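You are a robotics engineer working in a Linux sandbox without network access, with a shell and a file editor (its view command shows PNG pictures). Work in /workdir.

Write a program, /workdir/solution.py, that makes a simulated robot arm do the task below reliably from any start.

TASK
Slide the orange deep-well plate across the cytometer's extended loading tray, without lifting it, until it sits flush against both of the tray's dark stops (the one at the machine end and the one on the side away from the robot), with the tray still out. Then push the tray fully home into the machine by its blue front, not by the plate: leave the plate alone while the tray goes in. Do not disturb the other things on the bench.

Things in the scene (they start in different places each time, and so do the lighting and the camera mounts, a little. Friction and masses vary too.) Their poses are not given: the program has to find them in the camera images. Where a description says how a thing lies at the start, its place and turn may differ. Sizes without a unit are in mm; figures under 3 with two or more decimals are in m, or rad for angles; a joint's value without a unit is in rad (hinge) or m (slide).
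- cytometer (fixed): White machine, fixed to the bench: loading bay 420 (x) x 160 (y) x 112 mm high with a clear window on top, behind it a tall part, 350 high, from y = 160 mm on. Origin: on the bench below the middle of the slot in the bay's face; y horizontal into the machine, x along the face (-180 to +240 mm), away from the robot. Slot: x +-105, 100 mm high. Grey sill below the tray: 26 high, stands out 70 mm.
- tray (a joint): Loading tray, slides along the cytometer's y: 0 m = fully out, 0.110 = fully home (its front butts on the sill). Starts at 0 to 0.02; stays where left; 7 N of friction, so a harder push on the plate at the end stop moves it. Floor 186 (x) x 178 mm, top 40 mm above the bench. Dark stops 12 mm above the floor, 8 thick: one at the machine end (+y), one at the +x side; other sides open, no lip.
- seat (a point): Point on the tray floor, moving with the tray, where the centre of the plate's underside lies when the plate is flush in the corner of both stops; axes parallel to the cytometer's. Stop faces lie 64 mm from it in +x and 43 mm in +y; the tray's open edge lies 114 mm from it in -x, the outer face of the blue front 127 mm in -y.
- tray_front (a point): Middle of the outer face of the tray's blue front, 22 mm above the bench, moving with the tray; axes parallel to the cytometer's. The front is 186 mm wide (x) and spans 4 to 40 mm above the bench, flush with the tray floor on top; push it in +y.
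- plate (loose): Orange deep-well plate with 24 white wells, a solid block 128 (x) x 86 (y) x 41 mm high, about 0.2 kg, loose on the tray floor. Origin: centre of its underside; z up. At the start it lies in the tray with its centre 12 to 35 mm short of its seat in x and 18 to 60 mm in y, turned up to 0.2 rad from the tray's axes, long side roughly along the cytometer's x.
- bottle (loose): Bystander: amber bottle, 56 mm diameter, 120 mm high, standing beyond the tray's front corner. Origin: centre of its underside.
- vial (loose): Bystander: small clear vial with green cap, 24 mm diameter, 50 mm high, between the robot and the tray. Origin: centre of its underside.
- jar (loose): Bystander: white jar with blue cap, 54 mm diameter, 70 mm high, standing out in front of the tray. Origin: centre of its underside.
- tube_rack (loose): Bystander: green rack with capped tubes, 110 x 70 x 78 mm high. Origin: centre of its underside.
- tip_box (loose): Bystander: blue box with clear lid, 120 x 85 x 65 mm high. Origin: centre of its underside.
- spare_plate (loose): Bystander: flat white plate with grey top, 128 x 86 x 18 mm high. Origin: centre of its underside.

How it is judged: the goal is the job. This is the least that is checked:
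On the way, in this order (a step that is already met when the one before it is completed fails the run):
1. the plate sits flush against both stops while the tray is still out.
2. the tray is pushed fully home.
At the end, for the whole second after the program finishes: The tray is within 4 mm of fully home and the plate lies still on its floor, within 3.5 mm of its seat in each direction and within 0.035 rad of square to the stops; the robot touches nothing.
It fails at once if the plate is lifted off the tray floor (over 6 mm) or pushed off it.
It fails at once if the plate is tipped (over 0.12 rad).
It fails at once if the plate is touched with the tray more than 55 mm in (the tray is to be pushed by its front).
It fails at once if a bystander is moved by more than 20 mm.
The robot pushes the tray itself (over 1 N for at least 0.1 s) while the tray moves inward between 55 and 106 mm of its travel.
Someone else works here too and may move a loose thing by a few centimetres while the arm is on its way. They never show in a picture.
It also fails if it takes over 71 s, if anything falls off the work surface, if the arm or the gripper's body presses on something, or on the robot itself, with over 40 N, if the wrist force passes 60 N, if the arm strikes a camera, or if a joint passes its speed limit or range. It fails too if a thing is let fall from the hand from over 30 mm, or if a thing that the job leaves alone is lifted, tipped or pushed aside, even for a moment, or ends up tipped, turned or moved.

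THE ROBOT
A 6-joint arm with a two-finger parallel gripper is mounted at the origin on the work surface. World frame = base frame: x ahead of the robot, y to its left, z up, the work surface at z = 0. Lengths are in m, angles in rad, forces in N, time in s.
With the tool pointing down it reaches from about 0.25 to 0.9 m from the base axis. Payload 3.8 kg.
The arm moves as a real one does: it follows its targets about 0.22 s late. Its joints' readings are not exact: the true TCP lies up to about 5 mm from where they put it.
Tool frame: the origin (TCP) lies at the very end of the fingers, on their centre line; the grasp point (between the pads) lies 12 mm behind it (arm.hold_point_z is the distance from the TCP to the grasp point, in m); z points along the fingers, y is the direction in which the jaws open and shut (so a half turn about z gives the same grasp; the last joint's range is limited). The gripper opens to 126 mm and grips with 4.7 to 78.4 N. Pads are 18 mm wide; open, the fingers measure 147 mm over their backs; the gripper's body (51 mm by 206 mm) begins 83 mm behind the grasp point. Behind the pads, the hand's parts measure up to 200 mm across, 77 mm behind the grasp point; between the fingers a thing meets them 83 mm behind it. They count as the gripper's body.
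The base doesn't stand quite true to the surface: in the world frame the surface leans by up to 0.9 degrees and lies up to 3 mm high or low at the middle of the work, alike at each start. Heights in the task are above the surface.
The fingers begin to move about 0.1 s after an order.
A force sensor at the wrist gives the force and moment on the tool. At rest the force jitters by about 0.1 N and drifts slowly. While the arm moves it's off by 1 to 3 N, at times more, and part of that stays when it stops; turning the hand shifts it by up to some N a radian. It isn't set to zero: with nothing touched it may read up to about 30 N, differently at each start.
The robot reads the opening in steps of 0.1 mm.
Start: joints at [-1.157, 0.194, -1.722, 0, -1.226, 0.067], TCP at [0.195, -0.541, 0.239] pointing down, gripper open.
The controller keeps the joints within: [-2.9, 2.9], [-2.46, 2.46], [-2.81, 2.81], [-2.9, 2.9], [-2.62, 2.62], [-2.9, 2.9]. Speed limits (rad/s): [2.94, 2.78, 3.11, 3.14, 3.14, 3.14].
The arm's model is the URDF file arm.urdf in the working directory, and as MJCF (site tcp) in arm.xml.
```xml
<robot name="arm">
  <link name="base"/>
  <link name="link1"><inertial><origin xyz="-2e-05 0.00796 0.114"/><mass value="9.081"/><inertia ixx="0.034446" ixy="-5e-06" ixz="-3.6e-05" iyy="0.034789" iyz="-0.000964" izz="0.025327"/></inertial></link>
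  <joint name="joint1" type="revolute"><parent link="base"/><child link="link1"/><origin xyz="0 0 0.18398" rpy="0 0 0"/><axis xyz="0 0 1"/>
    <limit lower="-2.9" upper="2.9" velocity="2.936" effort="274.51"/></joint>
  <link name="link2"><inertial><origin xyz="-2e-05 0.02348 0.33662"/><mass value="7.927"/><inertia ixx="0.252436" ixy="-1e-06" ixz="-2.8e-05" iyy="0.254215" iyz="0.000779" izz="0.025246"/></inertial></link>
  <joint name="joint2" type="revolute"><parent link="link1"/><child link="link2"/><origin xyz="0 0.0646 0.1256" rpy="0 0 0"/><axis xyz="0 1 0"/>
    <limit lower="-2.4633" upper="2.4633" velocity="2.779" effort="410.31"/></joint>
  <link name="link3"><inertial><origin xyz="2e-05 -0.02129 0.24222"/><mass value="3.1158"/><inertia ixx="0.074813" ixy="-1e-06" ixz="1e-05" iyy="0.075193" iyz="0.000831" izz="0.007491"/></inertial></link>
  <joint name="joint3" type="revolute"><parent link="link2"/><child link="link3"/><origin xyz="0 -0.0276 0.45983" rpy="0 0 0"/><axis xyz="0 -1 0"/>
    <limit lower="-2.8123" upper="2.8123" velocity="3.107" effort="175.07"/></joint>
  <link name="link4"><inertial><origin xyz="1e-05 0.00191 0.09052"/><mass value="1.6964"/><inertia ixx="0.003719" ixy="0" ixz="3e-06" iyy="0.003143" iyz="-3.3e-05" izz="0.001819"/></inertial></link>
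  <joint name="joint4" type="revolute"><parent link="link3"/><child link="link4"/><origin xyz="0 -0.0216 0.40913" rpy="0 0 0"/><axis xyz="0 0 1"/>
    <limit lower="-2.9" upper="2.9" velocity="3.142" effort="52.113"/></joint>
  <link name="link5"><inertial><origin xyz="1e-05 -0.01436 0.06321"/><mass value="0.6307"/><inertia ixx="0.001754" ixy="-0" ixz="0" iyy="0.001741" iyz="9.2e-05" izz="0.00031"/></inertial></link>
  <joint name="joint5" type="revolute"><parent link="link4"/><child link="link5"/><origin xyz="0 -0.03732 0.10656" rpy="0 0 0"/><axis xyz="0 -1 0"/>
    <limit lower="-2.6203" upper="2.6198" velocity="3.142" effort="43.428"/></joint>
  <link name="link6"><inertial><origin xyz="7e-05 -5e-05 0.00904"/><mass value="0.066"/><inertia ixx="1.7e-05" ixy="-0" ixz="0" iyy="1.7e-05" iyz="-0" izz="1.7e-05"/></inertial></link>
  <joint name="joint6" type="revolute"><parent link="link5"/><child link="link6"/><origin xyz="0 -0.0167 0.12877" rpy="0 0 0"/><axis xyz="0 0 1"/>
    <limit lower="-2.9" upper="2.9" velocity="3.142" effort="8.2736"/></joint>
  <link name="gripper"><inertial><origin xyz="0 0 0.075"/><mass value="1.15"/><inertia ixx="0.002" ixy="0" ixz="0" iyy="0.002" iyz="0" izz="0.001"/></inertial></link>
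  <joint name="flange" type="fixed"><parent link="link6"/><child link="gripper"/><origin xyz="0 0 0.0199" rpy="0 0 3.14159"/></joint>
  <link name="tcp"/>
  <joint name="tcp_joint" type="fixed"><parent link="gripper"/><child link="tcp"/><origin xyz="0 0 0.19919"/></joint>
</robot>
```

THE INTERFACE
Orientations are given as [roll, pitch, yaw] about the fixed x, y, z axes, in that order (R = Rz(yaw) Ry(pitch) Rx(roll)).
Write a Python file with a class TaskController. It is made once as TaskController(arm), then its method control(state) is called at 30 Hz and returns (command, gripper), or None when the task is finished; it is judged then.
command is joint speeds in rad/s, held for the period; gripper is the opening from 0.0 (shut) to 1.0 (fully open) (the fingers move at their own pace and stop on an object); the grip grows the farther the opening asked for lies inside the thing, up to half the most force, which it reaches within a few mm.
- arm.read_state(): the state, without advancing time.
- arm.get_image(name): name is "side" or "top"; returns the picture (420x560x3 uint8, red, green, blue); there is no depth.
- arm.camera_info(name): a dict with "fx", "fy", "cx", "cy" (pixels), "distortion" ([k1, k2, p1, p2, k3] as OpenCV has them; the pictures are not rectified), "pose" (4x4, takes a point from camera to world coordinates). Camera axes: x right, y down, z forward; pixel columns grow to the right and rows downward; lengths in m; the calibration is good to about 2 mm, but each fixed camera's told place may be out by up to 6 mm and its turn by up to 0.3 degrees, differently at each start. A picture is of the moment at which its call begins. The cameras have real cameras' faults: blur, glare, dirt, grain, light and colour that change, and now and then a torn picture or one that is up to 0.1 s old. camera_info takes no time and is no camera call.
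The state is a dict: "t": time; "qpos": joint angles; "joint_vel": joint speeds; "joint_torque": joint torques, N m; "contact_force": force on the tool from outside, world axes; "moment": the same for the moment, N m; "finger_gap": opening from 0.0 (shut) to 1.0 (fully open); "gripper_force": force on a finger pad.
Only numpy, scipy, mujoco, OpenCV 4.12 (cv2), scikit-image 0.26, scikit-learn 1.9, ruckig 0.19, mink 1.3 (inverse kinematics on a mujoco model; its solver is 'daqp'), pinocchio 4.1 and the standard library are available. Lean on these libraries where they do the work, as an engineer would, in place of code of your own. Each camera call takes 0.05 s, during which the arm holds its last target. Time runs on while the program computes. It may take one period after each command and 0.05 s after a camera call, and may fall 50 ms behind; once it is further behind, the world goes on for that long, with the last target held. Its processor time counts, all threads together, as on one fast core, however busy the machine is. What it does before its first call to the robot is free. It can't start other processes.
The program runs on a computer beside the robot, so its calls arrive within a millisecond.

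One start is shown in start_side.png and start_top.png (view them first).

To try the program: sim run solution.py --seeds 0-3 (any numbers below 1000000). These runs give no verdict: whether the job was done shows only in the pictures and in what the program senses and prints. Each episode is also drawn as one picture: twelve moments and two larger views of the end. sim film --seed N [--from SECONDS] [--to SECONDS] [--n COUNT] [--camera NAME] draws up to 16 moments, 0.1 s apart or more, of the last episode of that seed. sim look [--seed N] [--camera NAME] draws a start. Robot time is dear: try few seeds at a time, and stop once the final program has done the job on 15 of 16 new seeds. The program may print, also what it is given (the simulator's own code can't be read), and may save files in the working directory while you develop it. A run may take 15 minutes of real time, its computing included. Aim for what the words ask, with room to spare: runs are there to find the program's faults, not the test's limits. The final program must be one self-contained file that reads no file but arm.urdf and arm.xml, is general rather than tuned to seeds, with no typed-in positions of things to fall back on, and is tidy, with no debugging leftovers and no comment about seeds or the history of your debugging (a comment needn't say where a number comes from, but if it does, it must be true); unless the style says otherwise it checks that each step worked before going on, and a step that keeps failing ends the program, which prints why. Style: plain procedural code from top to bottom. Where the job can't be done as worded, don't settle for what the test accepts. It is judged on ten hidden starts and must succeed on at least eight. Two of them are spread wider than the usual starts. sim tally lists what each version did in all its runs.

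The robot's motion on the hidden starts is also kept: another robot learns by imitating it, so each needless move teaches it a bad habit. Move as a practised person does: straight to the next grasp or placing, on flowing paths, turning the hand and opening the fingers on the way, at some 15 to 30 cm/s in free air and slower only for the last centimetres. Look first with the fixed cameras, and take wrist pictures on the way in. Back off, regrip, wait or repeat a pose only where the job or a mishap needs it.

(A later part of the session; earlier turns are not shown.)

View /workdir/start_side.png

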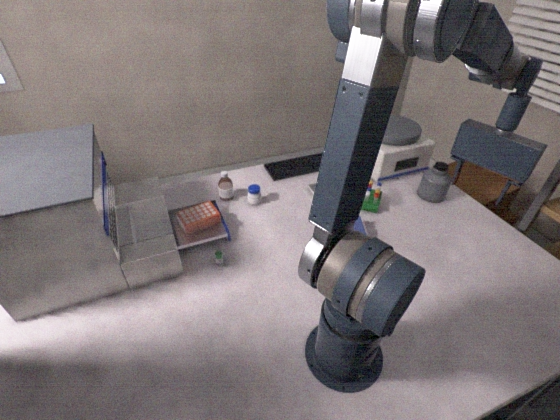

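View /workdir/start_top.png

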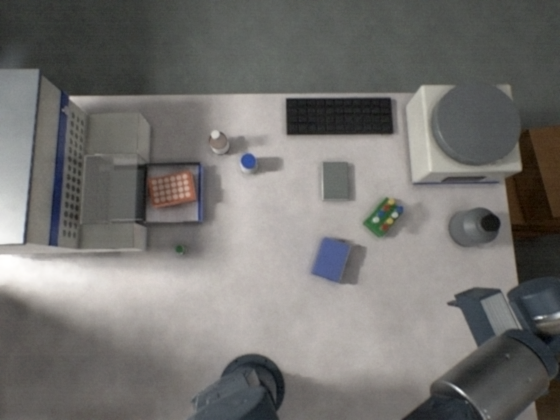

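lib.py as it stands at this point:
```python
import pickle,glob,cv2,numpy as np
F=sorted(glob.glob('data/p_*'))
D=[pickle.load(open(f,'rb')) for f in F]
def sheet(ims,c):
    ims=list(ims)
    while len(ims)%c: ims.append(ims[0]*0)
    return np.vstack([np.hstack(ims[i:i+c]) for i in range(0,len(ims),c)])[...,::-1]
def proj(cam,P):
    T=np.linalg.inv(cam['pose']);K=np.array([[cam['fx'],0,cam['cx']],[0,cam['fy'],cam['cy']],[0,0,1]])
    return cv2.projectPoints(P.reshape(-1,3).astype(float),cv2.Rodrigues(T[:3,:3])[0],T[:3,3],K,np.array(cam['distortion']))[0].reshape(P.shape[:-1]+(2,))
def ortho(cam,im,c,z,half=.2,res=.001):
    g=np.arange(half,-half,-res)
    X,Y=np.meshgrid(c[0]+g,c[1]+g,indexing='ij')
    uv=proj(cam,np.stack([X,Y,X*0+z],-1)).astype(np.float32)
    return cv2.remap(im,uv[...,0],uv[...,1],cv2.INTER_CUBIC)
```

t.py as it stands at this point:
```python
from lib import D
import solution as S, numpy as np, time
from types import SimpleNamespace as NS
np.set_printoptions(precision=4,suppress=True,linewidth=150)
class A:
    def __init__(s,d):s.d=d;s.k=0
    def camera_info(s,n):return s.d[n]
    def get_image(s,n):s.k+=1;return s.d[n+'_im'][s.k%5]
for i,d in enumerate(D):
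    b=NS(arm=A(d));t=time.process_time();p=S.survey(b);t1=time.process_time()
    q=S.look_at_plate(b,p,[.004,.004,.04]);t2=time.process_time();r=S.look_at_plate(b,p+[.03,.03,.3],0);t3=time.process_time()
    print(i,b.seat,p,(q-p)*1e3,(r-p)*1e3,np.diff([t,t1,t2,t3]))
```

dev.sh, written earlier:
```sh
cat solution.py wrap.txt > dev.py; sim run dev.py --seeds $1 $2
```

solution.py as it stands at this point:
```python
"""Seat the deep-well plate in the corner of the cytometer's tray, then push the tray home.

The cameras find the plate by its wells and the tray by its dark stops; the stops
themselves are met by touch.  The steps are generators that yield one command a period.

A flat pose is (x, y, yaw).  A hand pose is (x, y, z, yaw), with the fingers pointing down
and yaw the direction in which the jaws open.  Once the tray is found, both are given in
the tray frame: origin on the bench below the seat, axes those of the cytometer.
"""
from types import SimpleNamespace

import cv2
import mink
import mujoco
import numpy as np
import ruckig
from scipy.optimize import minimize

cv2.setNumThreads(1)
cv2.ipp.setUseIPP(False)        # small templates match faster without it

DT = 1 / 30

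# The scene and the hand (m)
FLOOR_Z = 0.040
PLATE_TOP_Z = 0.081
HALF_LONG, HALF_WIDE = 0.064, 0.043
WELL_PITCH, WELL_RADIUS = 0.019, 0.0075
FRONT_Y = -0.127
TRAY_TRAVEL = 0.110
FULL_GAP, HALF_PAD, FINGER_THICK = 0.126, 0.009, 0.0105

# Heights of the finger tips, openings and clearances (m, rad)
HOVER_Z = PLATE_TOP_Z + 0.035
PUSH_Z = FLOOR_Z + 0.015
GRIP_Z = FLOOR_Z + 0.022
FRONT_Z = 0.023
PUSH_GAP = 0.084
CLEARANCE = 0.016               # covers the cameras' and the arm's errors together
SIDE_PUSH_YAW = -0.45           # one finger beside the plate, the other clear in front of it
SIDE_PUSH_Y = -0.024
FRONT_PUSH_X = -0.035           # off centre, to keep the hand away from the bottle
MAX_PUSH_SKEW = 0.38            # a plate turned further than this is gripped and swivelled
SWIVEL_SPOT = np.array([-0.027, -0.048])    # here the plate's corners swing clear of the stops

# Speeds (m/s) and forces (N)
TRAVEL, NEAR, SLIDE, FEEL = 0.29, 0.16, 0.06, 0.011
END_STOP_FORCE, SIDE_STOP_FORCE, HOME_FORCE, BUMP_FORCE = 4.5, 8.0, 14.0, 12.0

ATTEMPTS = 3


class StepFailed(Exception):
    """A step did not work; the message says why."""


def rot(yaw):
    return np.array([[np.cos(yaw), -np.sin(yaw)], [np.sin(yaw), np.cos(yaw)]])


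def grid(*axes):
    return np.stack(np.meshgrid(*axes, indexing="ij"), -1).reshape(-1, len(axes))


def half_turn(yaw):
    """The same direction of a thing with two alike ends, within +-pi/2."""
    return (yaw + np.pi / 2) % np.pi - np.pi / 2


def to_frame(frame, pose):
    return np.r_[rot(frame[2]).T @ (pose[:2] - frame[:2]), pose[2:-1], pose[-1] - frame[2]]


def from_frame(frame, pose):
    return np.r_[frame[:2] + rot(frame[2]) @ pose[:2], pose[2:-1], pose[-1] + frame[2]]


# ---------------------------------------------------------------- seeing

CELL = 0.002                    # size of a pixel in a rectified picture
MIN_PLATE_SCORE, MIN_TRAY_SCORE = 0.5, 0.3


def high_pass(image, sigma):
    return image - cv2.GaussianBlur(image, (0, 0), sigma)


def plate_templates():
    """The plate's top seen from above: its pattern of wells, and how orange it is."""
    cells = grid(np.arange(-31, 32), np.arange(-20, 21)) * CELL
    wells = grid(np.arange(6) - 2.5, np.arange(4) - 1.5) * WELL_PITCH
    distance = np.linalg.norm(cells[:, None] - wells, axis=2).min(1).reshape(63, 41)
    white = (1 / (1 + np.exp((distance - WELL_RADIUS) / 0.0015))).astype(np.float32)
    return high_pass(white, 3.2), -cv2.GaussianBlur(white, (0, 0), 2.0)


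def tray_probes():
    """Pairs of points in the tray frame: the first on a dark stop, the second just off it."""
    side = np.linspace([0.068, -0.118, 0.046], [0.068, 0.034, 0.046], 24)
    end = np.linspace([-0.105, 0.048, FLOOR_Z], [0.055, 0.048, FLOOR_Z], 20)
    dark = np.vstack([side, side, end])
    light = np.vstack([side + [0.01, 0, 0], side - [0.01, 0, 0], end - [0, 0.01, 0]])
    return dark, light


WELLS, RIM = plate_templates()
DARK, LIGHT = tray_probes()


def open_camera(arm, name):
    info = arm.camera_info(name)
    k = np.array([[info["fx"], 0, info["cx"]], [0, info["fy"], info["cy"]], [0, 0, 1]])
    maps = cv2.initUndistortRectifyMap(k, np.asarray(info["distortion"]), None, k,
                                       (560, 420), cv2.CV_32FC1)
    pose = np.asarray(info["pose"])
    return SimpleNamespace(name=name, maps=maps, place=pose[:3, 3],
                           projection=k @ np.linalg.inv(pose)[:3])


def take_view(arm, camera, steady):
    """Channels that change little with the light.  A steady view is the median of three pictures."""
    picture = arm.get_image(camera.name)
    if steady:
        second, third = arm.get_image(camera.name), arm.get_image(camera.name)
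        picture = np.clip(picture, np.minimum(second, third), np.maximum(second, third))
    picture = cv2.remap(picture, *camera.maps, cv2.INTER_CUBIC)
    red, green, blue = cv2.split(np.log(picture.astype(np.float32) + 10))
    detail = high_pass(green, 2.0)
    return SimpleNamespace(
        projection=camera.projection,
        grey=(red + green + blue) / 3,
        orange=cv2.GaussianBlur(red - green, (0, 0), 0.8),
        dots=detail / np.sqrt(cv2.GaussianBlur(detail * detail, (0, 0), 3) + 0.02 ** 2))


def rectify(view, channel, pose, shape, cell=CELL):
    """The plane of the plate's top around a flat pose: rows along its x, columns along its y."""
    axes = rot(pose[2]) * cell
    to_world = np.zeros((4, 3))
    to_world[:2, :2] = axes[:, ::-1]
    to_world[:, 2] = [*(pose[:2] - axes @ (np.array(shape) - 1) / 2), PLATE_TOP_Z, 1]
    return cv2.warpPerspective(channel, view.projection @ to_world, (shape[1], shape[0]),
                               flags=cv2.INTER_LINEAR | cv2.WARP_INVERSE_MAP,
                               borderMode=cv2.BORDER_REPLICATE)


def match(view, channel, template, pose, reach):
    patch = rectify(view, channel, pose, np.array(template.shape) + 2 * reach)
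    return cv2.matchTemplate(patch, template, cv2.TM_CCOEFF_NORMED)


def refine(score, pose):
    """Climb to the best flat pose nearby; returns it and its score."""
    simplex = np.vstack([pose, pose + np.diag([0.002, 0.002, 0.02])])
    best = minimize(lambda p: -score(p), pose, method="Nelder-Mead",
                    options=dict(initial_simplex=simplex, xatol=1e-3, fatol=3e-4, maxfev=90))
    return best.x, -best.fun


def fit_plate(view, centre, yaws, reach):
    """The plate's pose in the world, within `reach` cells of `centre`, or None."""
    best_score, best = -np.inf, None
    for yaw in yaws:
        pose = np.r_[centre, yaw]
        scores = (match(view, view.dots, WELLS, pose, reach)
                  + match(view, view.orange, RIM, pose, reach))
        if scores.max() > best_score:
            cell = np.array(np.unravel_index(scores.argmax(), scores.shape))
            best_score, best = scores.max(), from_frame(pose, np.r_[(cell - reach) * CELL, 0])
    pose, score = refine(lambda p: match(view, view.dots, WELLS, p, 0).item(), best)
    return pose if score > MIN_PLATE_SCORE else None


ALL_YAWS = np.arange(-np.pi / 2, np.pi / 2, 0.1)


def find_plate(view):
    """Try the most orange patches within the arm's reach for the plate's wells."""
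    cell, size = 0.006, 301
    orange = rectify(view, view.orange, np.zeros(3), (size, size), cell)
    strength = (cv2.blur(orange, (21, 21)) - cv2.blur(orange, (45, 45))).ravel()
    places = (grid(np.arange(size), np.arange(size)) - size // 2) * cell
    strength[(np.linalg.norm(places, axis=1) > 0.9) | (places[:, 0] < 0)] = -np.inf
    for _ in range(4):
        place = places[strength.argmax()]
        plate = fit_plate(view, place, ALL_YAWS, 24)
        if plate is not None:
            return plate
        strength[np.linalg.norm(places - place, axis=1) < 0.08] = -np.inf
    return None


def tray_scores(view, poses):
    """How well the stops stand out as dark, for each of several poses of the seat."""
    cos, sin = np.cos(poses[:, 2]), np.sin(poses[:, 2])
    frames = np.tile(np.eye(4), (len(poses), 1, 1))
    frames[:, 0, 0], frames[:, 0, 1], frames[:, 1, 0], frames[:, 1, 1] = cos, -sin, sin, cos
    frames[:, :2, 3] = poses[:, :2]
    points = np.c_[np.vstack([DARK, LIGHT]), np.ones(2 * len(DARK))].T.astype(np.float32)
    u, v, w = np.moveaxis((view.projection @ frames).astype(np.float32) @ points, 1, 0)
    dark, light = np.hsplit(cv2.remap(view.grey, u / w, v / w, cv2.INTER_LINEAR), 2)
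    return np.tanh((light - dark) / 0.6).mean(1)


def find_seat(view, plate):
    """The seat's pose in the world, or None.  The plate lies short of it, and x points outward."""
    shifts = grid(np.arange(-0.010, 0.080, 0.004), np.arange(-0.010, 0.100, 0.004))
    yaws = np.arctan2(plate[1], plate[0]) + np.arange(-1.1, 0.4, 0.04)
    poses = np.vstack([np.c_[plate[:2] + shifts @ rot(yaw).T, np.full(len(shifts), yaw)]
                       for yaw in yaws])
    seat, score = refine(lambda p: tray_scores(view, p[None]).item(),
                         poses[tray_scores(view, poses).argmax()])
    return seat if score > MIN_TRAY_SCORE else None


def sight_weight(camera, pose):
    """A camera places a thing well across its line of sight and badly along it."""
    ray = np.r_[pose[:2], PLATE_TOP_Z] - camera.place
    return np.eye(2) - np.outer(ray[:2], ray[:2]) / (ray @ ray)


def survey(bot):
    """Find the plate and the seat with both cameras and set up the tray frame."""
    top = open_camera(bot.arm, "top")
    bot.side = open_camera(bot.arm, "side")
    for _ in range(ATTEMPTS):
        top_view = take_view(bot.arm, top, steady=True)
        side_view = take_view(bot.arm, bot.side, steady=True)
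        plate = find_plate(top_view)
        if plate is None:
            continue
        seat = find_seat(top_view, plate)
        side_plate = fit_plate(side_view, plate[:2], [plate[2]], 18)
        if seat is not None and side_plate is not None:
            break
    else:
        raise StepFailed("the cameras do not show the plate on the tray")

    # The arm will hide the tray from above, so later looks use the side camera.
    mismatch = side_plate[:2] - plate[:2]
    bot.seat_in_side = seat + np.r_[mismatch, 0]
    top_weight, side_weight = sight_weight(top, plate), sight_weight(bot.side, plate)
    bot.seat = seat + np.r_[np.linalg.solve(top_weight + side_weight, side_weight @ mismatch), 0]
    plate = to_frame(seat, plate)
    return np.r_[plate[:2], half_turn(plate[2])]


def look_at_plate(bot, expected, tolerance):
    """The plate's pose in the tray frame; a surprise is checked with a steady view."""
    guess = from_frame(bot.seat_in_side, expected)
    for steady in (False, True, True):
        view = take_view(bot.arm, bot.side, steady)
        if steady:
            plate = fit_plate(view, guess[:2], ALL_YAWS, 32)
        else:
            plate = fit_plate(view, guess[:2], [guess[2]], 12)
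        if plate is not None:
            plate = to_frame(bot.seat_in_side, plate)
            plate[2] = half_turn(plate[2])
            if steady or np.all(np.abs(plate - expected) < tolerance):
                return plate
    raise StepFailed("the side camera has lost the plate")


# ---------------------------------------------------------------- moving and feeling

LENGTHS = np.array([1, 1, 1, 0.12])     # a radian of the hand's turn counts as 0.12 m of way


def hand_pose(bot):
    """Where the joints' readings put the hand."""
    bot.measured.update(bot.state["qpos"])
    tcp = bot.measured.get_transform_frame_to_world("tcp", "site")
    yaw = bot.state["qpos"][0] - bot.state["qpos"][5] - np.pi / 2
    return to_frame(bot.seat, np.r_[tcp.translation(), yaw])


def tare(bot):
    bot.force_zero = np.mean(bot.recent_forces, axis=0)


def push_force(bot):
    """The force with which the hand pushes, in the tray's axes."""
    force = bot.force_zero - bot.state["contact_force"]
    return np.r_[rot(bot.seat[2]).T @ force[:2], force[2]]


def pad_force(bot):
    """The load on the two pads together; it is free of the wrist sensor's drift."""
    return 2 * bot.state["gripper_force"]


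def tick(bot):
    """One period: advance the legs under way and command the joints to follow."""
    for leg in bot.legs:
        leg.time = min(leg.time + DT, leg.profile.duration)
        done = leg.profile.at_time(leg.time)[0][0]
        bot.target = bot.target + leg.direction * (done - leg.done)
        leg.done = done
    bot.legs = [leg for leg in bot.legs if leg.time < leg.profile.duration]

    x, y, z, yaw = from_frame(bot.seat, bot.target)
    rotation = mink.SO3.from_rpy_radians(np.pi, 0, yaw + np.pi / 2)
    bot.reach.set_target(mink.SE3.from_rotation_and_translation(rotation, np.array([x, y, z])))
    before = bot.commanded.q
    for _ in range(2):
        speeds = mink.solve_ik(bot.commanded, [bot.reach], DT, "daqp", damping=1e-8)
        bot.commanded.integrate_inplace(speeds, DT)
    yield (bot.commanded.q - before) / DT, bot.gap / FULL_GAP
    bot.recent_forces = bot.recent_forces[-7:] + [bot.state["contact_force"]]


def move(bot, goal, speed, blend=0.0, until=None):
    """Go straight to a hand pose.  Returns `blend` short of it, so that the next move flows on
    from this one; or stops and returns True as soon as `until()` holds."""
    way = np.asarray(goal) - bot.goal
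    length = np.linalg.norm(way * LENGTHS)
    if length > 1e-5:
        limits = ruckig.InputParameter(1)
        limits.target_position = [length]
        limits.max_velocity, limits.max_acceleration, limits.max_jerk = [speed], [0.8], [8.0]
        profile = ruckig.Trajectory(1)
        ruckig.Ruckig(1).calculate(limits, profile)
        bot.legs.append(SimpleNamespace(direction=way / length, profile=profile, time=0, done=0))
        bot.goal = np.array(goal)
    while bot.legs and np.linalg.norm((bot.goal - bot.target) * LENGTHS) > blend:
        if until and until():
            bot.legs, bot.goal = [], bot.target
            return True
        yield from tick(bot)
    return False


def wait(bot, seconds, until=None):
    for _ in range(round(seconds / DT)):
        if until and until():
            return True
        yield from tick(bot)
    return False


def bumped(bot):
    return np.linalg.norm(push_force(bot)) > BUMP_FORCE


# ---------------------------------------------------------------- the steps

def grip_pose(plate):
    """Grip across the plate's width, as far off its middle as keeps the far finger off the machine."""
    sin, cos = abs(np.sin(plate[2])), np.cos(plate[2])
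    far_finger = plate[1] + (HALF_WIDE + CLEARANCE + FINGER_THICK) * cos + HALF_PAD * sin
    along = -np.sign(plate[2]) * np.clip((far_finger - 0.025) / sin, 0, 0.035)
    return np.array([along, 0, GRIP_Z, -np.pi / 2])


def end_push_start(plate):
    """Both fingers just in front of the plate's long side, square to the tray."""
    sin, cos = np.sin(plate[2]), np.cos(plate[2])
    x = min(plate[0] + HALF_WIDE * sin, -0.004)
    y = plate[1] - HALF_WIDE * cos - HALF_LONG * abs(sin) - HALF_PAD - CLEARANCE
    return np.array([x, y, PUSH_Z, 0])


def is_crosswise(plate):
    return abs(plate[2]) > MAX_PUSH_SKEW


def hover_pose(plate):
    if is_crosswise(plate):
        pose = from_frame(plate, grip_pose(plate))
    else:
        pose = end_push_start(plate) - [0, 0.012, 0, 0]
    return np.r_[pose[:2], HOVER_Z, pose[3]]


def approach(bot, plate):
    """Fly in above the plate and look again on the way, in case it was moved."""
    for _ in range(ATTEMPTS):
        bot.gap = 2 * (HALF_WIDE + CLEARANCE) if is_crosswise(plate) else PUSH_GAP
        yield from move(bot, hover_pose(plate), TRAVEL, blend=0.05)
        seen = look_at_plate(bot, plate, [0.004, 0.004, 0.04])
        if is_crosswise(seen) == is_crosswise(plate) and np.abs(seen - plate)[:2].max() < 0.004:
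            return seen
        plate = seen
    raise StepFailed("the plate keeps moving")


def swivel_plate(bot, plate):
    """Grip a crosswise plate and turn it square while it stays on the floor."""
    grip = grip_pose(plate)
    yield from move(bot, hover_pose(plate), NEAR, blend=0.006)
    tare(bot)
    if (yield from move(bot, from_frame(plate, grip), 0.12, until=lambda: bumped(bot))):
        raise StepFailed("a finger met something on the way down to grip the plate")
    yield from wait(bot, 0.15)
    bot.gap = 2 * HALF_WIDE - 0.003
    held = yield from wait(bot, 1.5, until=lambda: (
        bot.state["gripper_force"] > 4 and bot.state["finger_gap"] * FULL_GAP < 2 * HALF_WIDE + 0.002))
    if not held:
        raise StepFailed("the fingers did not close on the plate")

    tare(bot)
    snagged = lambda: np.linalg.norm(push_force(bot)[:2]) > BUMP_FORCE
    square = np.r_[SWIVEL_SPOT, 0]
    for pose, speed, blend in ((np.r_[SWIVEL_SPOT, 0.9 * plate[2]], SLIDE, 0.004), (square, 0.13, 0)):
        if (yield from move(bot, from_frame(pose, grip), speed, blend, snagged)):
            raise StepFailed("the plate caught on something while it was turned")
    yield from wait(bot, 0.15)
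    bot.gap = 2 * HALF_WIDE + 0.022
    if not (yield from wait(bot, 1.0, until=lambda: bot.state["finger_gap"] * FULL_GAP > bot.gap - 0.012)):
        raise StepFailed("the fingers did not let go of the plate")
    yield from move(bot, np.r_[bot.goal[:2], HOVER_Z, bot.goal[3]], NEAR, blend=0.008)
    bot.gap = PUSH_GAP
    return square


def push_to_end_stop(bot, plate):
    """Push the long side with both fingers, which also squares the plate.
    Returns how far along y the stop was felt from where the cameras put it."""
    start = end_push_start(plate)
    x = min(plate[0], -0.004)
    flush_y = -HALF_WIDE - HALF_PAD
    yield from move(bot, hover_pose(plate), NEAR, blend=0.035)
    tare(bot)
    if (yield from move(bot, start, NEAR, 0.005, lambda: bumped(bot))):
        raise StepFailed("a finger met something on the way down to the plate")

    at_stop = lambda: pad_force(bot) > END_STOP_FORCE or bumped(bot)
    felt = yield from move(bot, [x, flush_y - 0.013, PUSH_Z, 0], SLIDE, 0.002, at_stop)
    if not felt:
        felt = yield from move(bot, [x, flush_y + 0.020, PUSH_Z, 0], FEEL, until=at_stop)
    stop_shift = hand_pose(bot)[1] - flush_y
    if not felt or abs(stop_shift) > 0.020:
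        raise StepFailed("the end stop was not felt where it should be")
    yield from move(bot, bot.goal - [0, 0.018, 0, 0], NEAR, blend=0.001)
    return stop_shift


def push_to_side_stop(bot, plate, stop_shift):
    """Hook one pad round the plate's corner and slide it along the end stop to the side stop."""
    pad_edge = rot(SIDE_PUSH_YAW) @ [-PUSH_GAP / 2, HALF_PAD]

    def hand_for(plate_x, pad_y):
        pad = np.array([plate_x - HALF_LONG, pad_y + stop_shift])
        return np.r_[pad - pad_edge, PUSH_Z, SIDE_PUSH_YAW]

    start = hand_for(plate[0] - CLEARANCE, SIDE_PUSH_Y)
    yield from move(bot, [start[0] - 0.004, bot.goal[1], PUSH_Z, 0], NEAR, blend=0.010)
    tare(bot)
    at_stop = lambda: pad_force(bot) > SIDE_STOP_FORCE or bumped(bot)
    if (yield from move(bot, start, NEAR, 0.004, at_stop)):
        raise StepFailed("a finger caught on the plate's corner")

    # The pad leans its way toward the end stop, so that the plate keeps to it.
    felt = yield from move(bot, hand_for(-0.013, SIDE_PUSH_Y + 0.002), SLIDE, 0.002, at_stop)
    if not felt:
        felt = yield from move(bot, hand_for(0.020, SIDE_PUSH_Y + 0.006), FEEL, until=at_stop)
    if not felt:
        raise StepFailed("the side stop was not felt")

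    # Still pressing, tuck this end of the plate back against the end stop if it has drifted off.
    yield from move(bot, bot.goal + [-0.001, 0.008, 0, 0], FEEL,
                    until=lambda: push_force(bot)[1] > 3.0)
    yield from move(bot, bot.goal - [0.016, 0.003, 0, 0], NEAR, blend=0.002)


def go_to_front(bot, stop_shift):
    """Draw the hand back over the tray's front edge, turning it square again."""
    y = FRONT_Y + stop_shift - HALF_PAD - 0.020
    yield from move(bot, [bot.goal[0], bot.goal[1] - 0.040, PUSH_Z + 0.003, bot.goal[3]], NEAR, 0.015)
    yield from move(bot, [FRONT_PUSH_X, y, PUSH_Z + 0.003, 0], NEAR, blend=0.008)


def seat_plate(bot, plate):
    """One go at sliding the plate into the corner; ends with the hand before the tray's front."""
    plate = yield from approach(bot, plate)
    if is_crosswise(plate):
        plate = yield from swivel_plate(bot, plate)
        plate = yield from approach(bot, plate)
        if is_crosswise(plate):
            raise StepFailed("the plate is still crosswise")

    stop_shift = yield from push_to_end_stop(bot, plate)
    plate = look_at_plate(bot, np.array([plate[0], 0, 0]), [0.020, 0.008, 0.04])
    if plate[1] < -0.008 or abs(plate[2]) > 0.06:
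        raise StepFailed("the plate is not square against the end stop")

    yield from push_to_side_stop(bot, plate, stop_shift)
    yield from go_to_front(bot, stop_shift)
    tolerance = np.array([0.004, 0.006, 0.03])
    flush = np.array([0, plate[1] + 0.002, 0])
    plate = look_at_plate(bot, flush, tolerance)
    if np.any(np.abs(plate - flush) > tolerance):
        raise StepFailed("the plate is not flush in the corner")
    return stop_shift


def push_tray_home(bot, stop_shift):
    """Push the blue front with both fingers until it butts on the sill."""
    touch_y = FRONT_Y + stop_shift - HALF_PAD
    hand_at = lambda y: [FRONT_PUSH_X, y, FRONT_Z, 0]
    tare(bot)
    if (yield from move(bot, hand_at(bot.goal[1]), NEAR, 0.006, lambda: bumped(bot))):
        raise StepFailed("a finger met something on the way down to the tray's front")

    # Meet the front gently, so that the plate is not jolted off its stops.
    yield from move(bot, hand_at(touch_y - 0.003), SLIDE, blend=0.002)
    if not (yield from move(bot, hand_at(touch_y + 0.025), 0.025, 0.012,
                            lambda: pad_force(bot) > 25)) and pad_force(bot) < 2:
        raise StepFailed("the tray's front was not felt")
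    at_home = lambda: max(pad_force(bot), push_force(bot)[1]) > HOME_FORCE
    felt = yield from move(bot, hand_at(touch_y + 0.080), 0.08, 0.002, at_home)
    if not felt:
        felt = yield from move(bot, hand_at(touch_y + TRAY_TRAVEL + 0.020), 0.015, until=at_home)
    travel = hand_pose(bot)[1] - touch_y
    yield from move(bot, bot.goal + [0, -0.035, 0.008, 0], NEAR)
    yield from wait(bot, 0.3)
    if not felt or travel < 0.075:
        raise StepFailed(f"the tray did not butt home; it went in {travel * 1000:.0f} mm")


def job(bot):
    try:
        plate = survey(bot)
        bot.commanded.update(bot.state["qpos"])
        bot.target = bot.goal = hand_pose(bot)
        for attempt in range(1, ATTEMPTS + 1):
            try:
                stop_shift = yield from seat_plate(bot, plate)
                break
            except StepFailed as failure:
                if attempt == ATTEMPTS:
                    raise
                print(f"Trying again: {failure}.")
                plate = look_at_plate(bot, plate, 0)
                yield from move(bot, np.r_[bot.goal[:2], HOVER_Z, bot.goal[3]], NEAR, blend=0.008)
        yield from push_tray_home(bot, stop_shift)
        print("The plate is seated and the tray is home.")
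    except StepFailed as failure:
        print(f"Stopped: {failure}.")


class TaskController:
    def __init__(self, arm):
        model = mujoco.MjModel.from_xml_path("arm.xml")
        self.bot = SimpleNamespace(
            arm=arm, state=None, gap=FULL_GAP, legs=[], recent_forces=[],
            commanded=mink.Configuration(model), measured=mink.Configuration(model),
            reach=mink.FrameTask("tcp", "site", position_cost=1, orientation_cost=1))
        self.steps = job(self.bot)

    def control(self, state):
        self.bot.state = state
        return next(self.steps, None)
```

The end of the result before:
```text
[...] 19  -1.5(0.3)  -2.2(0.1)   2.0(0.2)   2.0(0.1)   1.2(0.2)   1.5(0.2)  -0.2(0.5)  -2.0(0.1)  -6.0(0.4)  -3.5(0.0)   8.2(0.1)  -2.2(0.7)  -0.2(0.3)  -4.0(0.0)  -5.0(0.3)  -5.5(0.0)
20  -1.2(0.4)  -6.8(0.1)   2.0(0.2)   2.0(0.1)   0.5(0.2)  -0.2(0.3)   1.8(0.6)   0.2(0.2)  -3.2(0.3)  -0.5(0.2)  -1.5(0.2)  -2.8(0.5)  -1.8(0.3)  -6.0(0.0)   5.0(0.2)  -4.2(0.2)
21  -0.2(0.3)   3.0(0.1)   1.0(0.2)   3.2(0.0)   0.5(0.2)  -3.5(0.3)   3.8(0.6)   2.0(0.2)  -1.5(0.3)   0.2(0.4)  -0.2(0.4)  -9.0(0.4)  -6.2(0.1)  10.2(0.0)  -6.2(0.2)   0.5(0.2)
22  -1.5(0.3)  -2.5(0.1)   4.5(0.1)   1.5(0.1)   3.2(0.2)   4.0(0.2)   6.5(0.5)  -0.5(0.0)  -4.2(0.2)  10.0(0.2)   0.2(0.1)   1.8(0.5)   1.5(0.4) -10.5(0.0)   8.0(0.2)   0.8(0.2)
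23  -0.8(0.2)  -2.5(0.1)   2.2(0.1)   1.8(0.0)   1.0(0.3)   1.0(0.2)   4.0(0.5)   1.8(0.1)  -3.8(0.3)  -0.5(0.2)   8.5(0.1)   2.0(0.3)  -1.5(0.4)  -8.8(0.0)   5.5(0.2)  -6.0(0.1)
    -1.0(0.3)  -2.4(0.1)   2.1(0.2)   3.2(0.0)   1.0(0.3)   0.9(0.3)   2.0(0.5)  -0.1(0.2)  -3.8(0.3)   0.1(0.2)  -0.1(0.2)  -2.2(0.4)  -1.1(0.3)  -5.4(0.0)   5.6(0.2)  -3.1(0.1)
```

```bash
cd /workdir; python - <<'E'
s=open('solution.py').read()
a=s.index('def tray_probes');b=s.index('def open_camera')
s=s[:a]+'''def edge_probes(edges):
    """Points along the tray's edges: those on the darker side first, then those on the lighter."""
    points = np.vstack([np.linspace(start, end, count) for start, end, _, count in edges])
    steps = np.vstack([np.tile(lighter, (count, 1)) for _, _, lighter, count in edges])
    return np.vstack([points - 3 * steps, points + 3 * steps]) / 1000


WELLS, RIM = plate_templates()

# The edges that each camera sees: start and end (mm), direction of the lighter side, probes
TRAY_PROBES = {
    "top": edge_probes([
        ((72, -120, 52), (72, 44, 52), (1, 0, 0), 16),          # side stop, outer edge
        ((64, -112, 40), (64, 38, 40), (-1, 0, 0), 8),          # side stop, foot
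        ((66, -127, 43), (68, -127, 50), (0, -1, 0), 3),        # side stop, tip
        ((-108, 43, 40), (58, 43, 40), (0, -1, 0), 14)]),       # end stop, foot
    "side": edge_probes([
        ((-114, -112, 24), (-114, 40, 24), (0, 0, 1), 20),      # underside of the open edge
        ((-114, -127, 10), (-114, -127, 30), (0, -1, 0), 4),    # end of the blue front
        ((65, -127, 43), (68, -127, 51), (0, -1, 0), 3),        # side stop, tip
        ((-108, 43, 52), (58, 43, 52), (0, -1, 0), 6)])}        # end stop, top edge


'''+s[b:]
s=s.replace('''        projection=camera.projection,
''','''        name=camera.name, projection=camera.projection,
''')
a=s.index('def tray_scores');b=s.index('def sight_weight')
s=s[:a]+'''def project(view, poses, points):
    """Pixel columns and rows of a thing's points, for each of several flat poses."""
    cos, sin = np.cos(poses[:, 2]), np.sin(poses[:, 2])
    frames = np.tile(np.eye(4), (len(poses), 1, 1))
    frames[:, 0, 0], frames[:, 0, 1], frames[:, 1, 0], frames[:, 1, 1] = cos, -sin, sin, cos
    frames[:, :2, 3] = poses[:, :2]
    points = np.c_[points, np.ones(len(points))].T.astype(np.float32)
    u, v, w = np.moveaxis((view.projection @ frames).astype(np.float32) @ points, 1, 0)
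    return u / w, v / w


def blank_plate(view, plate):
    """Keep the plate's own edges out of the search for the tray's."""
    corners = grid([-HALF_LONG, HALF_LONG], [-HALF_WIDE, HALF_WIDE], [FLOOR_Z, PLATE_TOP_Z])
    outline = np.vstack(project(view, plate[None], corners)).T.round().astype(np.int32)
    cv2.fillConvexPoly(view.grey, cv2.convexHull(outline), np.nan)


def edge_scores(view, seats):
    """How well the tray's edges show, for each of several poses of the seat."""
    grey = cv2.remap(view.grey, *project(view, seats, TRAY_PROBES[view.name]), cv2.INTER_LINEAR)
    dark, light = np.hsplit(grey, 2)
    return np.nan_to_num(np.tanh(light - dark)).mean(1)


def find_seat(top_view, side_view, plate, mismatch):
    """The seat's pose as the top camera has it, or None.  The side camera sees things shifted
    by `mismatch`.  The plate lies short of the seat, and the tray's x points away from the robot."""
    def scores(seats):
        return (edge_scores(top_view, seats) + edge_scores(side_view, seats + mismatch)) / 2

    blank_plate(top_view, plate)
    blank_plate(side_view, plate + mismatch)
    shifts = grid(np.arange(-0.010, 0.080, 0.004), np.arange(-0.010, 0.100, 0.004))
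    yaws = np.arctan2(plate[1], plate[0]) + np.arange(-1.1, 0.4, 0.04)
    seats = np.vstack([np.c_[plate[:2] + shifts @ rot(yaw).T, np.full(len(shifts), yaw)]
                       for yaw in yaws])
    seat, score = refine(lambda pose: scores(pose[None]).item(), seats[scores(seats).argmax()])
    return seat if score > MIN_TRAY_SCORE else None


'''+s[b:]
a=s.index("        seat = find_seat(top_view, plate)");b=s.index('def look_at_plate')
s=s[:a]+'''        side_plate = fit_plate(side_view, plate[:2], [plate[2]], 18)
        if side_plate is None:
            continue
        mismatch = np.r_[side_plate[:2] - plate[:2], 0]
        seat = find_seat(top_view, side_view, plate, mismatch)
        if seat is not None:
            break
    else:
        raise StepFailed("the cameras do not show the plate on the tray")

    # The arm will hide the tray from above, so later looks use the side camera.
    bot.seat_in_side = seat + mismatch
    top_weight, side_weight = sight_weight(top, plate), sight_weight(bot.side, plate)
    bot.seat = seat + np.r_[np.linalg.solve(top_weight + side_weight, side_weight @ mismatch[:2]), 0]
    plate = to_frame(seat, plate)
    return np.r_[plate[:2], half_turn(plate[2])]


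'''+s[b:]
s=s.replace("0.5, 0.3\n","0.5, 0.15\n")
open('solution.py','w').write(s)
E
cat > t.py <<'E'
from lib import D
import solution as S, numpy as np, time
from types import SimpleNamespace as NS
np.set_printoptions(precision=1,suppress=True,linewidth=150)
class A:
    def __init__(s,d):s.d=d;s.k=0
    def camera_info(s,n):return s.d[n]
    def get_image(s,n):s.k+=1;return s.d[n+'_im'][s.k%5]
_r=S.refine;sc=[]
def r(f,p):
    o=_r(f,p);sc.append(round(o[1],2));return o
S.refine=r
for i,d in enumerate(D):
    sc.clear();b=NS(arm=A(d));t=time.process_time();p=S.survey(b);t1=time.process_time()
    print(i,b.seat*1e3,p*1e3,sc,round(t1-t,2))
E
export OMP_NUM_THREADS=1 OPENBLAS_NUM_THREADS=1; python t.py
```

```text
0 [ 547.3  267.7 -110.3] [-15.8 -43.9  10.9] [np.float64(0.93), np.float64(0.88), np.float64(0.45)] 0.35
1 [573.5 191.1  97.5] [-23.9 -29.2  32. ] [np.float64(0.92), np.float64(0.76), np.float64(0.34)] 0.16
2 [604.6 159.1  17.3] [-25.6 -61.3 -74.2] [np.float64(0.95), np.float64(0.84), np.float64(0.45)] 0.16
3 [ 602.9  192.  -104. ] [-26.9 -35.8 151. ] [np.float64(0.95), np.float64(0.87), np.float64(0.49)] 0.16
4 [654.  233.6 -89. ] [-23.9 -21.5 -30.1] [np.float64(0.86), np.float64(0.86), np.float64(0.4)] 0.16
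5 [676.5 209.5 -55.9] [ -26.   -33.  -181.6] [np.float64(0.91), np.float64(0.57), np.float64(0.43)] 0.16
6 [679.7 223.6 -18.9] [-22.  -46.6  68. ] [np.float64(0.89), np.float64(0.81), np.float64(0.35)] 0.16
7 [503.8 231.  -62. ] [ -28.4  -40.5 1295.6] [np.float64(0.92), np.float64(0.83), np.float64(0.48)] 0.16
8 [690.3 211.2  71.5] [ -27.2  -50.1 -159.3] [np.float64(0.95), np.float64(0.85), np.float64(0.48)] 0.16
9 [530.  187.4  61.4] [ -14.9  -37.5 -185. ] [np.float64(0.9), np.float64(0.83), np.float64(0.38)] 0.16
10 [576.2 150.9 -87.4] [-33.2 -35.3 -27.6] [np.float64(0.95), np.float64(0.88), np.float64(0.38)] 0.16
11 [516.1 215.2 -78.5] [-28.9 -32.8 161.1] [np.float64(0.93), np.float64(0.86), np.float64(0.48)] 0.17
12 [ 639.7  181.8 -111.7] [ -27.6  -51.8 -375.7] [np.float64(0.94), np.float64(0.83), np.float64(0.34)] 0.16
13 [519.8 304.  -60.6] [-32.3 -12.7 -35.6] [np.float64(0.81), np.float64(0.84), np.float64(0.36)] 0.16
14 [534.6 175.7  88.2] [-22.7 -36.4 -10.9] [np.float64(0.92), np.float64(0.84), np.float64(0.4)] 0.16
15 [479.4 297.8 -40.4] [ -34.   -33.5 -178.7] [np.float64(0.9), np.float64(0.86), np.float64(0.34)] 0.17
16 [ 552.2  277.6 -110.6] [-32.2 -36.3 -13.8] [np.float64(0.89), np.float64(0.85), np.float64(0.47)] 0.17
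17 [636.  223.5 -28.2] [-34.7 -62.7 117.1] [np.float64(0.93), np.float64(0.8), np.float64(0.47)] 0.17
18 [625.4 189.7   7.3] [-33.9 -46.1  78.9] [np.float64(0.94), np.float64(0.8), np.float64(0.45)] 0.17
19 [ 659.1  275.6 -103.6] [-18.7 -30.6 -70.5] [np.float64(0.88), np.float64(0.79), np.float64(0.44)] 0.16
20 [ 636.1  216.3 -101.4] [-26.2 -23.8 262.3] [np.float64(0.8), np.float64(0.77), np.float64(0.47)] 0.16
21 [ 454.1  213.4 -100.1] [-31.2 -61.   77.9] [np.float64(0.95), np.float64(0.87), np.float64(0.38)] 0.16
22 [585.8 271.   36. ] [ -14.2  -30.7 -179.1] [np.float64(0.81), np.float64(0.84), np.float64(0.37)] 0.17
23 [652.5 257.4 -88.7] [-17.2 -50.2  80.4] [np.float64(0.91), np.float64(0.8), np.float64(0.43)] 0.16
```

```bash
cd /workdir; python - <<'E'
s=open('solution.py').read()
a=s.index('def swivel_plate');b=s.index('class TaskController')
s=s[:a]+'''def descend(bot, goal, blend):
    tare(bot)
    if (yield from move(bot, goal, NEAR, blend, lambda: bumped(bot))):
        raise StepFailed("a finger met something on the way down")


def rise(bot):
    yield from move(bot, np.r_[bot.goal[:2], HOVER_Z, bot.goal[3]], NEAR, blend=0.010)


def swivel_plate(bot, plate):
    """Grip a crosswise plate and turn it square while it stays on the floor."""
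    grip = grip_pose(plate)
    yield from move(bot, hover_pose(plate), NEAR, blend=0.010)
    yield from descend(bot, from_frame(plate, grip), blend=0)
    yield from wait(bot, 0.1)
    bot.gap = 2 * HALF_WIDE - 0.003
    held = yield from wait(bot, 1.5, until=lambda: (
        bot.state["gripper_force"] > 4 and abs(finger_gap(bot) - 2 * HALF_WIDE) < 0.003))

    def snagged():
        return np.linalg.norm(push_force(bot)[:2]) > SNAG_FORCE

    square = np.r_[SWIVEL_SPOT, 0]
    caught = False
    if held:
        clear = np.r_[SWIVEL_SPOT, 0.9 * plate[2]]
        caught = ((yield from move(bot, from_frame(clear, grip), SLIDE, 0.004, snagged))
                  or (yield from move(bot, from_frame(square, grip), 0.13, until=snagged)))
        yield from wait(bot, 0.15)

    bot.gap = 2 * HALF_WIDE + 0.024
    yield from wait(bot, 1.5, until=lambda: finger_gap(bot) > bot.gap - 0.010)
    if not held:
        raise StepFailed("the fingers did not close on the plate")
    if caught:
        raise StepFailed("the plate caught on something while it was turned")
    yield from rise(bot)
    return square


def push_to_end_stop(bot, plate):
    """Push the long side with both fingers, which also squares the plate.
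    Returns how far along y the stop was felt from where the cameras put it."""
    def at_stop():
        return pad_force(bot) > END_STOP_FORCE or bumped(bot)

    x = min(plate[0], END_PUSH_MAX_X)
    flush_y = -HALF_WIDE - HALF_PAD
    yield from move(bot, hover_pose(plate), NEAR, blend=0.035)
    yield from descend(bot, end_push_start(plate), blend=0.005)
    felt = ((yield from move(bot, [x, flush_y - 0.012, PUSH_Z, 0], SLIDE, 0.002, at_stop))
            or (yield from move(bot, [x, flush_y + 0.022, PUSH_Z, 0], FEEL, until=at_stop)))
    stop_shift = hand_pose(bot)[1] - flush_y
    yield from move(bot, bot.goal - [0, 0.018, 0, 0], NEAR, blend=0.003)
    if not felt or stop_shift < -0.020:
        raise StepFailed("the end stop was not felt where it should be")
    return stop_shift


def push_to_side_stop(bot, plate, stop_shift):
    """Hook one pad round the plate's corner and slide the plate along the end stop."""
    def at_stop():
        return pad_force(bot) > SIDE_STOP_FORCE or bumped(bot)

    def hand_for(plate_x):
        """The pad leans its way toward the end stop, so that the plate keeps to it."""
        pad_y = SIDE_PUSH_Y + SIDE_PUSH_LEAN * max(plate_x, -0.025) + stop_shift
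        pad_edge = rot(SIDE_PUSH_YAW) @ [-PUSH_GAP / 2, HALF_PAD]
        return np.r_[[plate_x - HALF_LONG, pad_y] - pad_edge, PUSH_Z, SIDE_PUSH_YAW]

    start = hand_for(plate[0] - CLEARANCE)
    yield from move(bot, [start[0] + 0.002, bot.goal[1], PUSH_Z, 0], NEAR, blend=0.012)
    if (yield from move(bot, start, NEAR, 0.006, at_stop)):
        yield from move(bot, bot.goal - [0, 0.018, 0, 0], NEAR)
        raise StepFailed("a finger caught on the plate's corner")
    felt = ((yield from move(bot, hand_for(-0.013), SLIDE, 0.002, at_stop))
            or (yield from move(bot, hand_for(0.022), FEEL, until=at_stop)))
    yield from move(bot, bot.goal - [0.018, 0, 0, 0], NEAR, blend=0.003)
    if not felt:
        raise StepFailed("the side stop was not felt")


def seat_plate(bot, plate):
    """One go at sliding the plate into the corner; ends with the hand before the tray's front."""
    plate = yield from approach(bot, plate)
    if is_crosswise(plate):
        plate = yield from swivel_plate(bot, plate)
        plate = yield from approach(bot, plate)
        if is_crosswise(plate):
            raise StepFailed("the plate is still crosswise")

    stop_shift = yield from push_to_end_stop(bot, plate)
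    at_end = look_at_plate(bot, np.array([plate[0], 0, 0]), [0.020, 0.010, 0.05])
    if at_end[1] < -0.010 or abs(at_end[2]) > 0.05:
        raise StepFailed("the plate is not square against the end stop")

    yield from push_to_side_stop(bot, at_end, stop_shift)
    before_front = [FRONT_PUSH_X, FRONT_Y + stop_shift - HALF_PAD - 0.020, PUSH_Z + 0.002, 0]
    yield from move(bot, before_front, NEAR, blend=0.010)
    flush = np.r_[0, at_end[1:]]
    tolerance = [0.004, 0.002, 0.02]
    short_x, short_y, skew = flush - look_at_plate(bot, flush, tolerance)
    if np.any(np.greater([short_x, short_y, abs(skew)], tolerance)):
        raise StepFailed("the plate is not flush in the corner")
    return stop_shift


def push_tray_home(bot, stop_shift):
    """Push the blue front with both fingers until it butts on the sill."""
    def at_home():
        return max(pad_force(bot), push_force(bot)[1]) > HOME_FORCE

    def hand_for(travel):
        return [FRONT_PUSH_X, FRONT_Y + stop_shift - HALF_PAD + travel, FRONT_Z, 0]

    yield from descend(bot, np.r_[bot.goal[:2], FRONT_Z, 0], blend=0.008)

    # Meet the front gently, so that the plate is not jolted off its stops.
    yield from move(bot, hand_for(-0.004), SLIDE, blend=0.002)
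    yield from move(bot, hand_for(0.012), 0.025, blend=0.001)
    felt = ((yield from move(bot, hand_for(0.078), 0.09, 0.002, at_home))
            or (yield from move(bot, hand_for(TRAY_TRAVEL + 0.015), 0.016, until=at_home)))
    travel = hand_pose(bot)[1] - hand_for(0)[1]
    yield from move(bot, bot.goal + [0, -0.035, 0.008, 0], NEAR)
    yield from wait(bot, 0.3)
    if not felt or travel < 0.070:
        raise StepFailed(f"the tray did not butt home; the hand went {travel * 1000:.0f} mm")


def job(bot):
    try:
        plate = survey(bot)
        bot.commanded.update(bot.state["qpos"])
        bot.target = bot.goal = hand_pose(bot)
        for attempt in range(1, ATTEMPTS + 1):
            try:
                stop_shift = yield from seat_plate(bot, plate)
                break
            except StepFailed as failure:
                if attempt == ATTEMPTS:
                    raise
                print(f"Trying again: {failure}.")
                yield from rise(bot)
                plate = look_at_plate(bot, plate, tolerance=0)
        yield from push_tray_home(bot, stop_shift)
        print("The plate is seated and the tray is home.")
    except StepFailed as failure:
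        print(f"Stopped: {failure}.")


'''+s[b:]
s=s.replace("SIDE_PUSH_Y = -0.024\n","SIDE_PUSH_Y, SIDE_PUSH_LEAN = -0.020, 0.3\n")
s=s.replace("SIDE_PUSH_YAW = -0.45 ","END_PUSH_MAX_X = -0.004         # keeps the outer finger off the side stop\nSIDE_PUSH_YAW = -0.50 ")
s=s.replace("HALF_WIDE * sin, -0.004)","HALF_WIDE * sin, END_PUSH_MAX_X)")
s=s.replace("END_STOP_FORCE, SIDE_STOP_FORCE, HOME_FORCE, BUMP_FORCE = 4.5, 8.0, 14.0, 12.0","END_STOP_FORCE, SIDE_STOP_FORCE, HOME_FORCE = 4.5, 8.0, 14.0\nBUMP_FORCE, SNAG_FORCE = 12.0, 10.0")
s=s.replace('''def tare(bot):''','''def finger_gap(bot):
    return bot.state["finger_gap"] * FULL_GAP


def tare(bot):''')
open('solution.py','w').write(s)
E
sed -i 's/ go_to_front//' wrap.txt; rm runs/*; bash dev.sh 1,6,7,8,12,13 || bash dev.sh 5-8
```

```text
seed 1: ran (20.19 s, 0.44 s of it while the program computed)
  peaks (forces smoothed over 0.04 s; joint_speed as a share of its limit): {'wrist_N': 25.83, 'joint_speed': 0.38}
  printed:
    look t=3.61+0.05 [-24.  -29.3  30.7] -> [-24.3 -29.5  20.5]
    stop shift -6.6
    look t=5.96+0.05 [-24.3   0.    0. ] -> [-23.5  -1.   -2.8]
    look t=10.81+0.05 [ 0.  -1.  -2.8] -> [1.5 0.3 1.6]
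    The plate is seated and the tray is home.
    done at 15.9 seat [0.574 0.191 0.099]
seed 6: ran (18.92 s, 0.14 s of it while the program computed)
  peaks (forces smoothed over 0.04 s; joint_speed as a share of its limit): {'wrist_N': 22.41, 'joint_speed': 0.38}
  printed:
    look t=3.48+0.05 [-22.7 -46.2  66.5] -> [-22.8 -46.2  55.2]
    stop shift -3.6
    look t=6.39+0.05 [-22.8   0.    0. ] -> [-21.   -0.1 -11.5]
    look t=10.44+0.05 [  0.   -0.1 -11.5] -> [ -0.3  -0.  -13.4]
    The plate is seated and the tray is home.
    done at 14.7 seat [ 0.68   0.223 -0.017]
seed 7: ran (24.85 s, 0.15 s of it while the program computed)
  peaks (forces smoothed over 0.04 s; joint_speed as a share of its limit): {'wrist_N': 39.59, 'joint_speed': 0.76}
  printed:
    look t=3.45+0.05 [ -28.4  -40.5 1296.2] -> [ -28.3  -40.7 1280.8]
    look t=8.03+0.20 [-27. -48.   0.] -> [-30.9 -40.7  29.8]
    look t=8.23+0.05 [-30.9 -40.7  29.8] -> [-30.7 -40.6  33.5]
    stop shift -3.2
    look t=11.05+0.05 [-30.7   0.    0. ] -> [-27.   -0.5 -10.7]
    look t=15.57+0.05 [  0.   -0.5 -10.7] -> [ 0.1 -0.  -1.8]
    The plate is seated and the tray is home.
    done at 20.6 seat [ 0.504  0.231 -0.063]
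seed 8: ran (19.93 s, 0.15 s of it while the program computed)
  peaks (forces smoothed over 0.04 s; joint_speed as a share of its limit): {'wrist_N': 21.73, 'joint_speed': 0.38}
  printed:
    look t=3.45+0.05 [ -26.9  -50.4 -165. ] -> [ -26.7  -50.5 -164.4]
    stop shift 1.2
    look t=7.00+0.05 [-26.7   0.    0. ] -> [-26.3  -3.1  -9.8]
    look t=11.25+0.05 [ 0.  -3.1 -9.8] -> [-0.  -2.5 -9.8]
    The plate is seated and the tray is home.
    done at 15.7 seat [0.69  0.212 0.075]
seed 12: ran (19.2 s, 0.05 s of it while the program computed)
  peaks (forces smoothed over 0.04 s; joint_speed as a share of its limit): {'wrist_N': 27.0, 'joint_speed': 0.38}
  printed:
    look t=3.12+0.05 [-28.8 -32.6 159.2] -> [-28.8 -32.7 161.9]
    stop shift -6.5
    look t=5.63+0.05 [-28.8   0.    0. ] -> [-25.5   0.7   6.3]
    look t=9.98+0.05 [0.  0.7 6.3] -> [1.6 1.  9.7]
    The plate is seated and the tray is home.
    done at 14.9 seat [ 0.516  0.215 -0.077]
seed 13: ran (19.68 s, 0.17 s of it while the program computed)
  peaks (forces smoothed over 0.04 s; joint_speed as a share of its limit): {'wrist_N': 23.65, 'joint_speed': 0.38}
  printed:
    look t=3.57+0.05 [-32.4 -12.7 -37. ] -> [-32.4 -12.7 -38.8]
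    stop shift -3.6
    look t=5.85+0.05 [-32.4   0.    0. ] -> [-31.4   1.2  16.9]
    look t=10.10+0.05 [ 0.   1.2 16.9] -> [-0.6  0.5  8.7]
    The plate is seated and the tray is home.
    done at 15.4 seat [ 0.52   0.304 -0.06 ]
seed 1 drawn, picture: /workdir/pics/film_35_1.png
seed 6 drawn, picture: /workdir/pics/film_35_6.png
seed 7 drawn, picture: /workdir/pics/film_35_7.png
seed 8 drawn, picture: /workdir/pics/film_35_8.png
seed 12 drawn, picture: /workdir/pics/film_35_12.png
seed 13 drawn, picture: /workdir/pics/film_35_13.png
6 run
```

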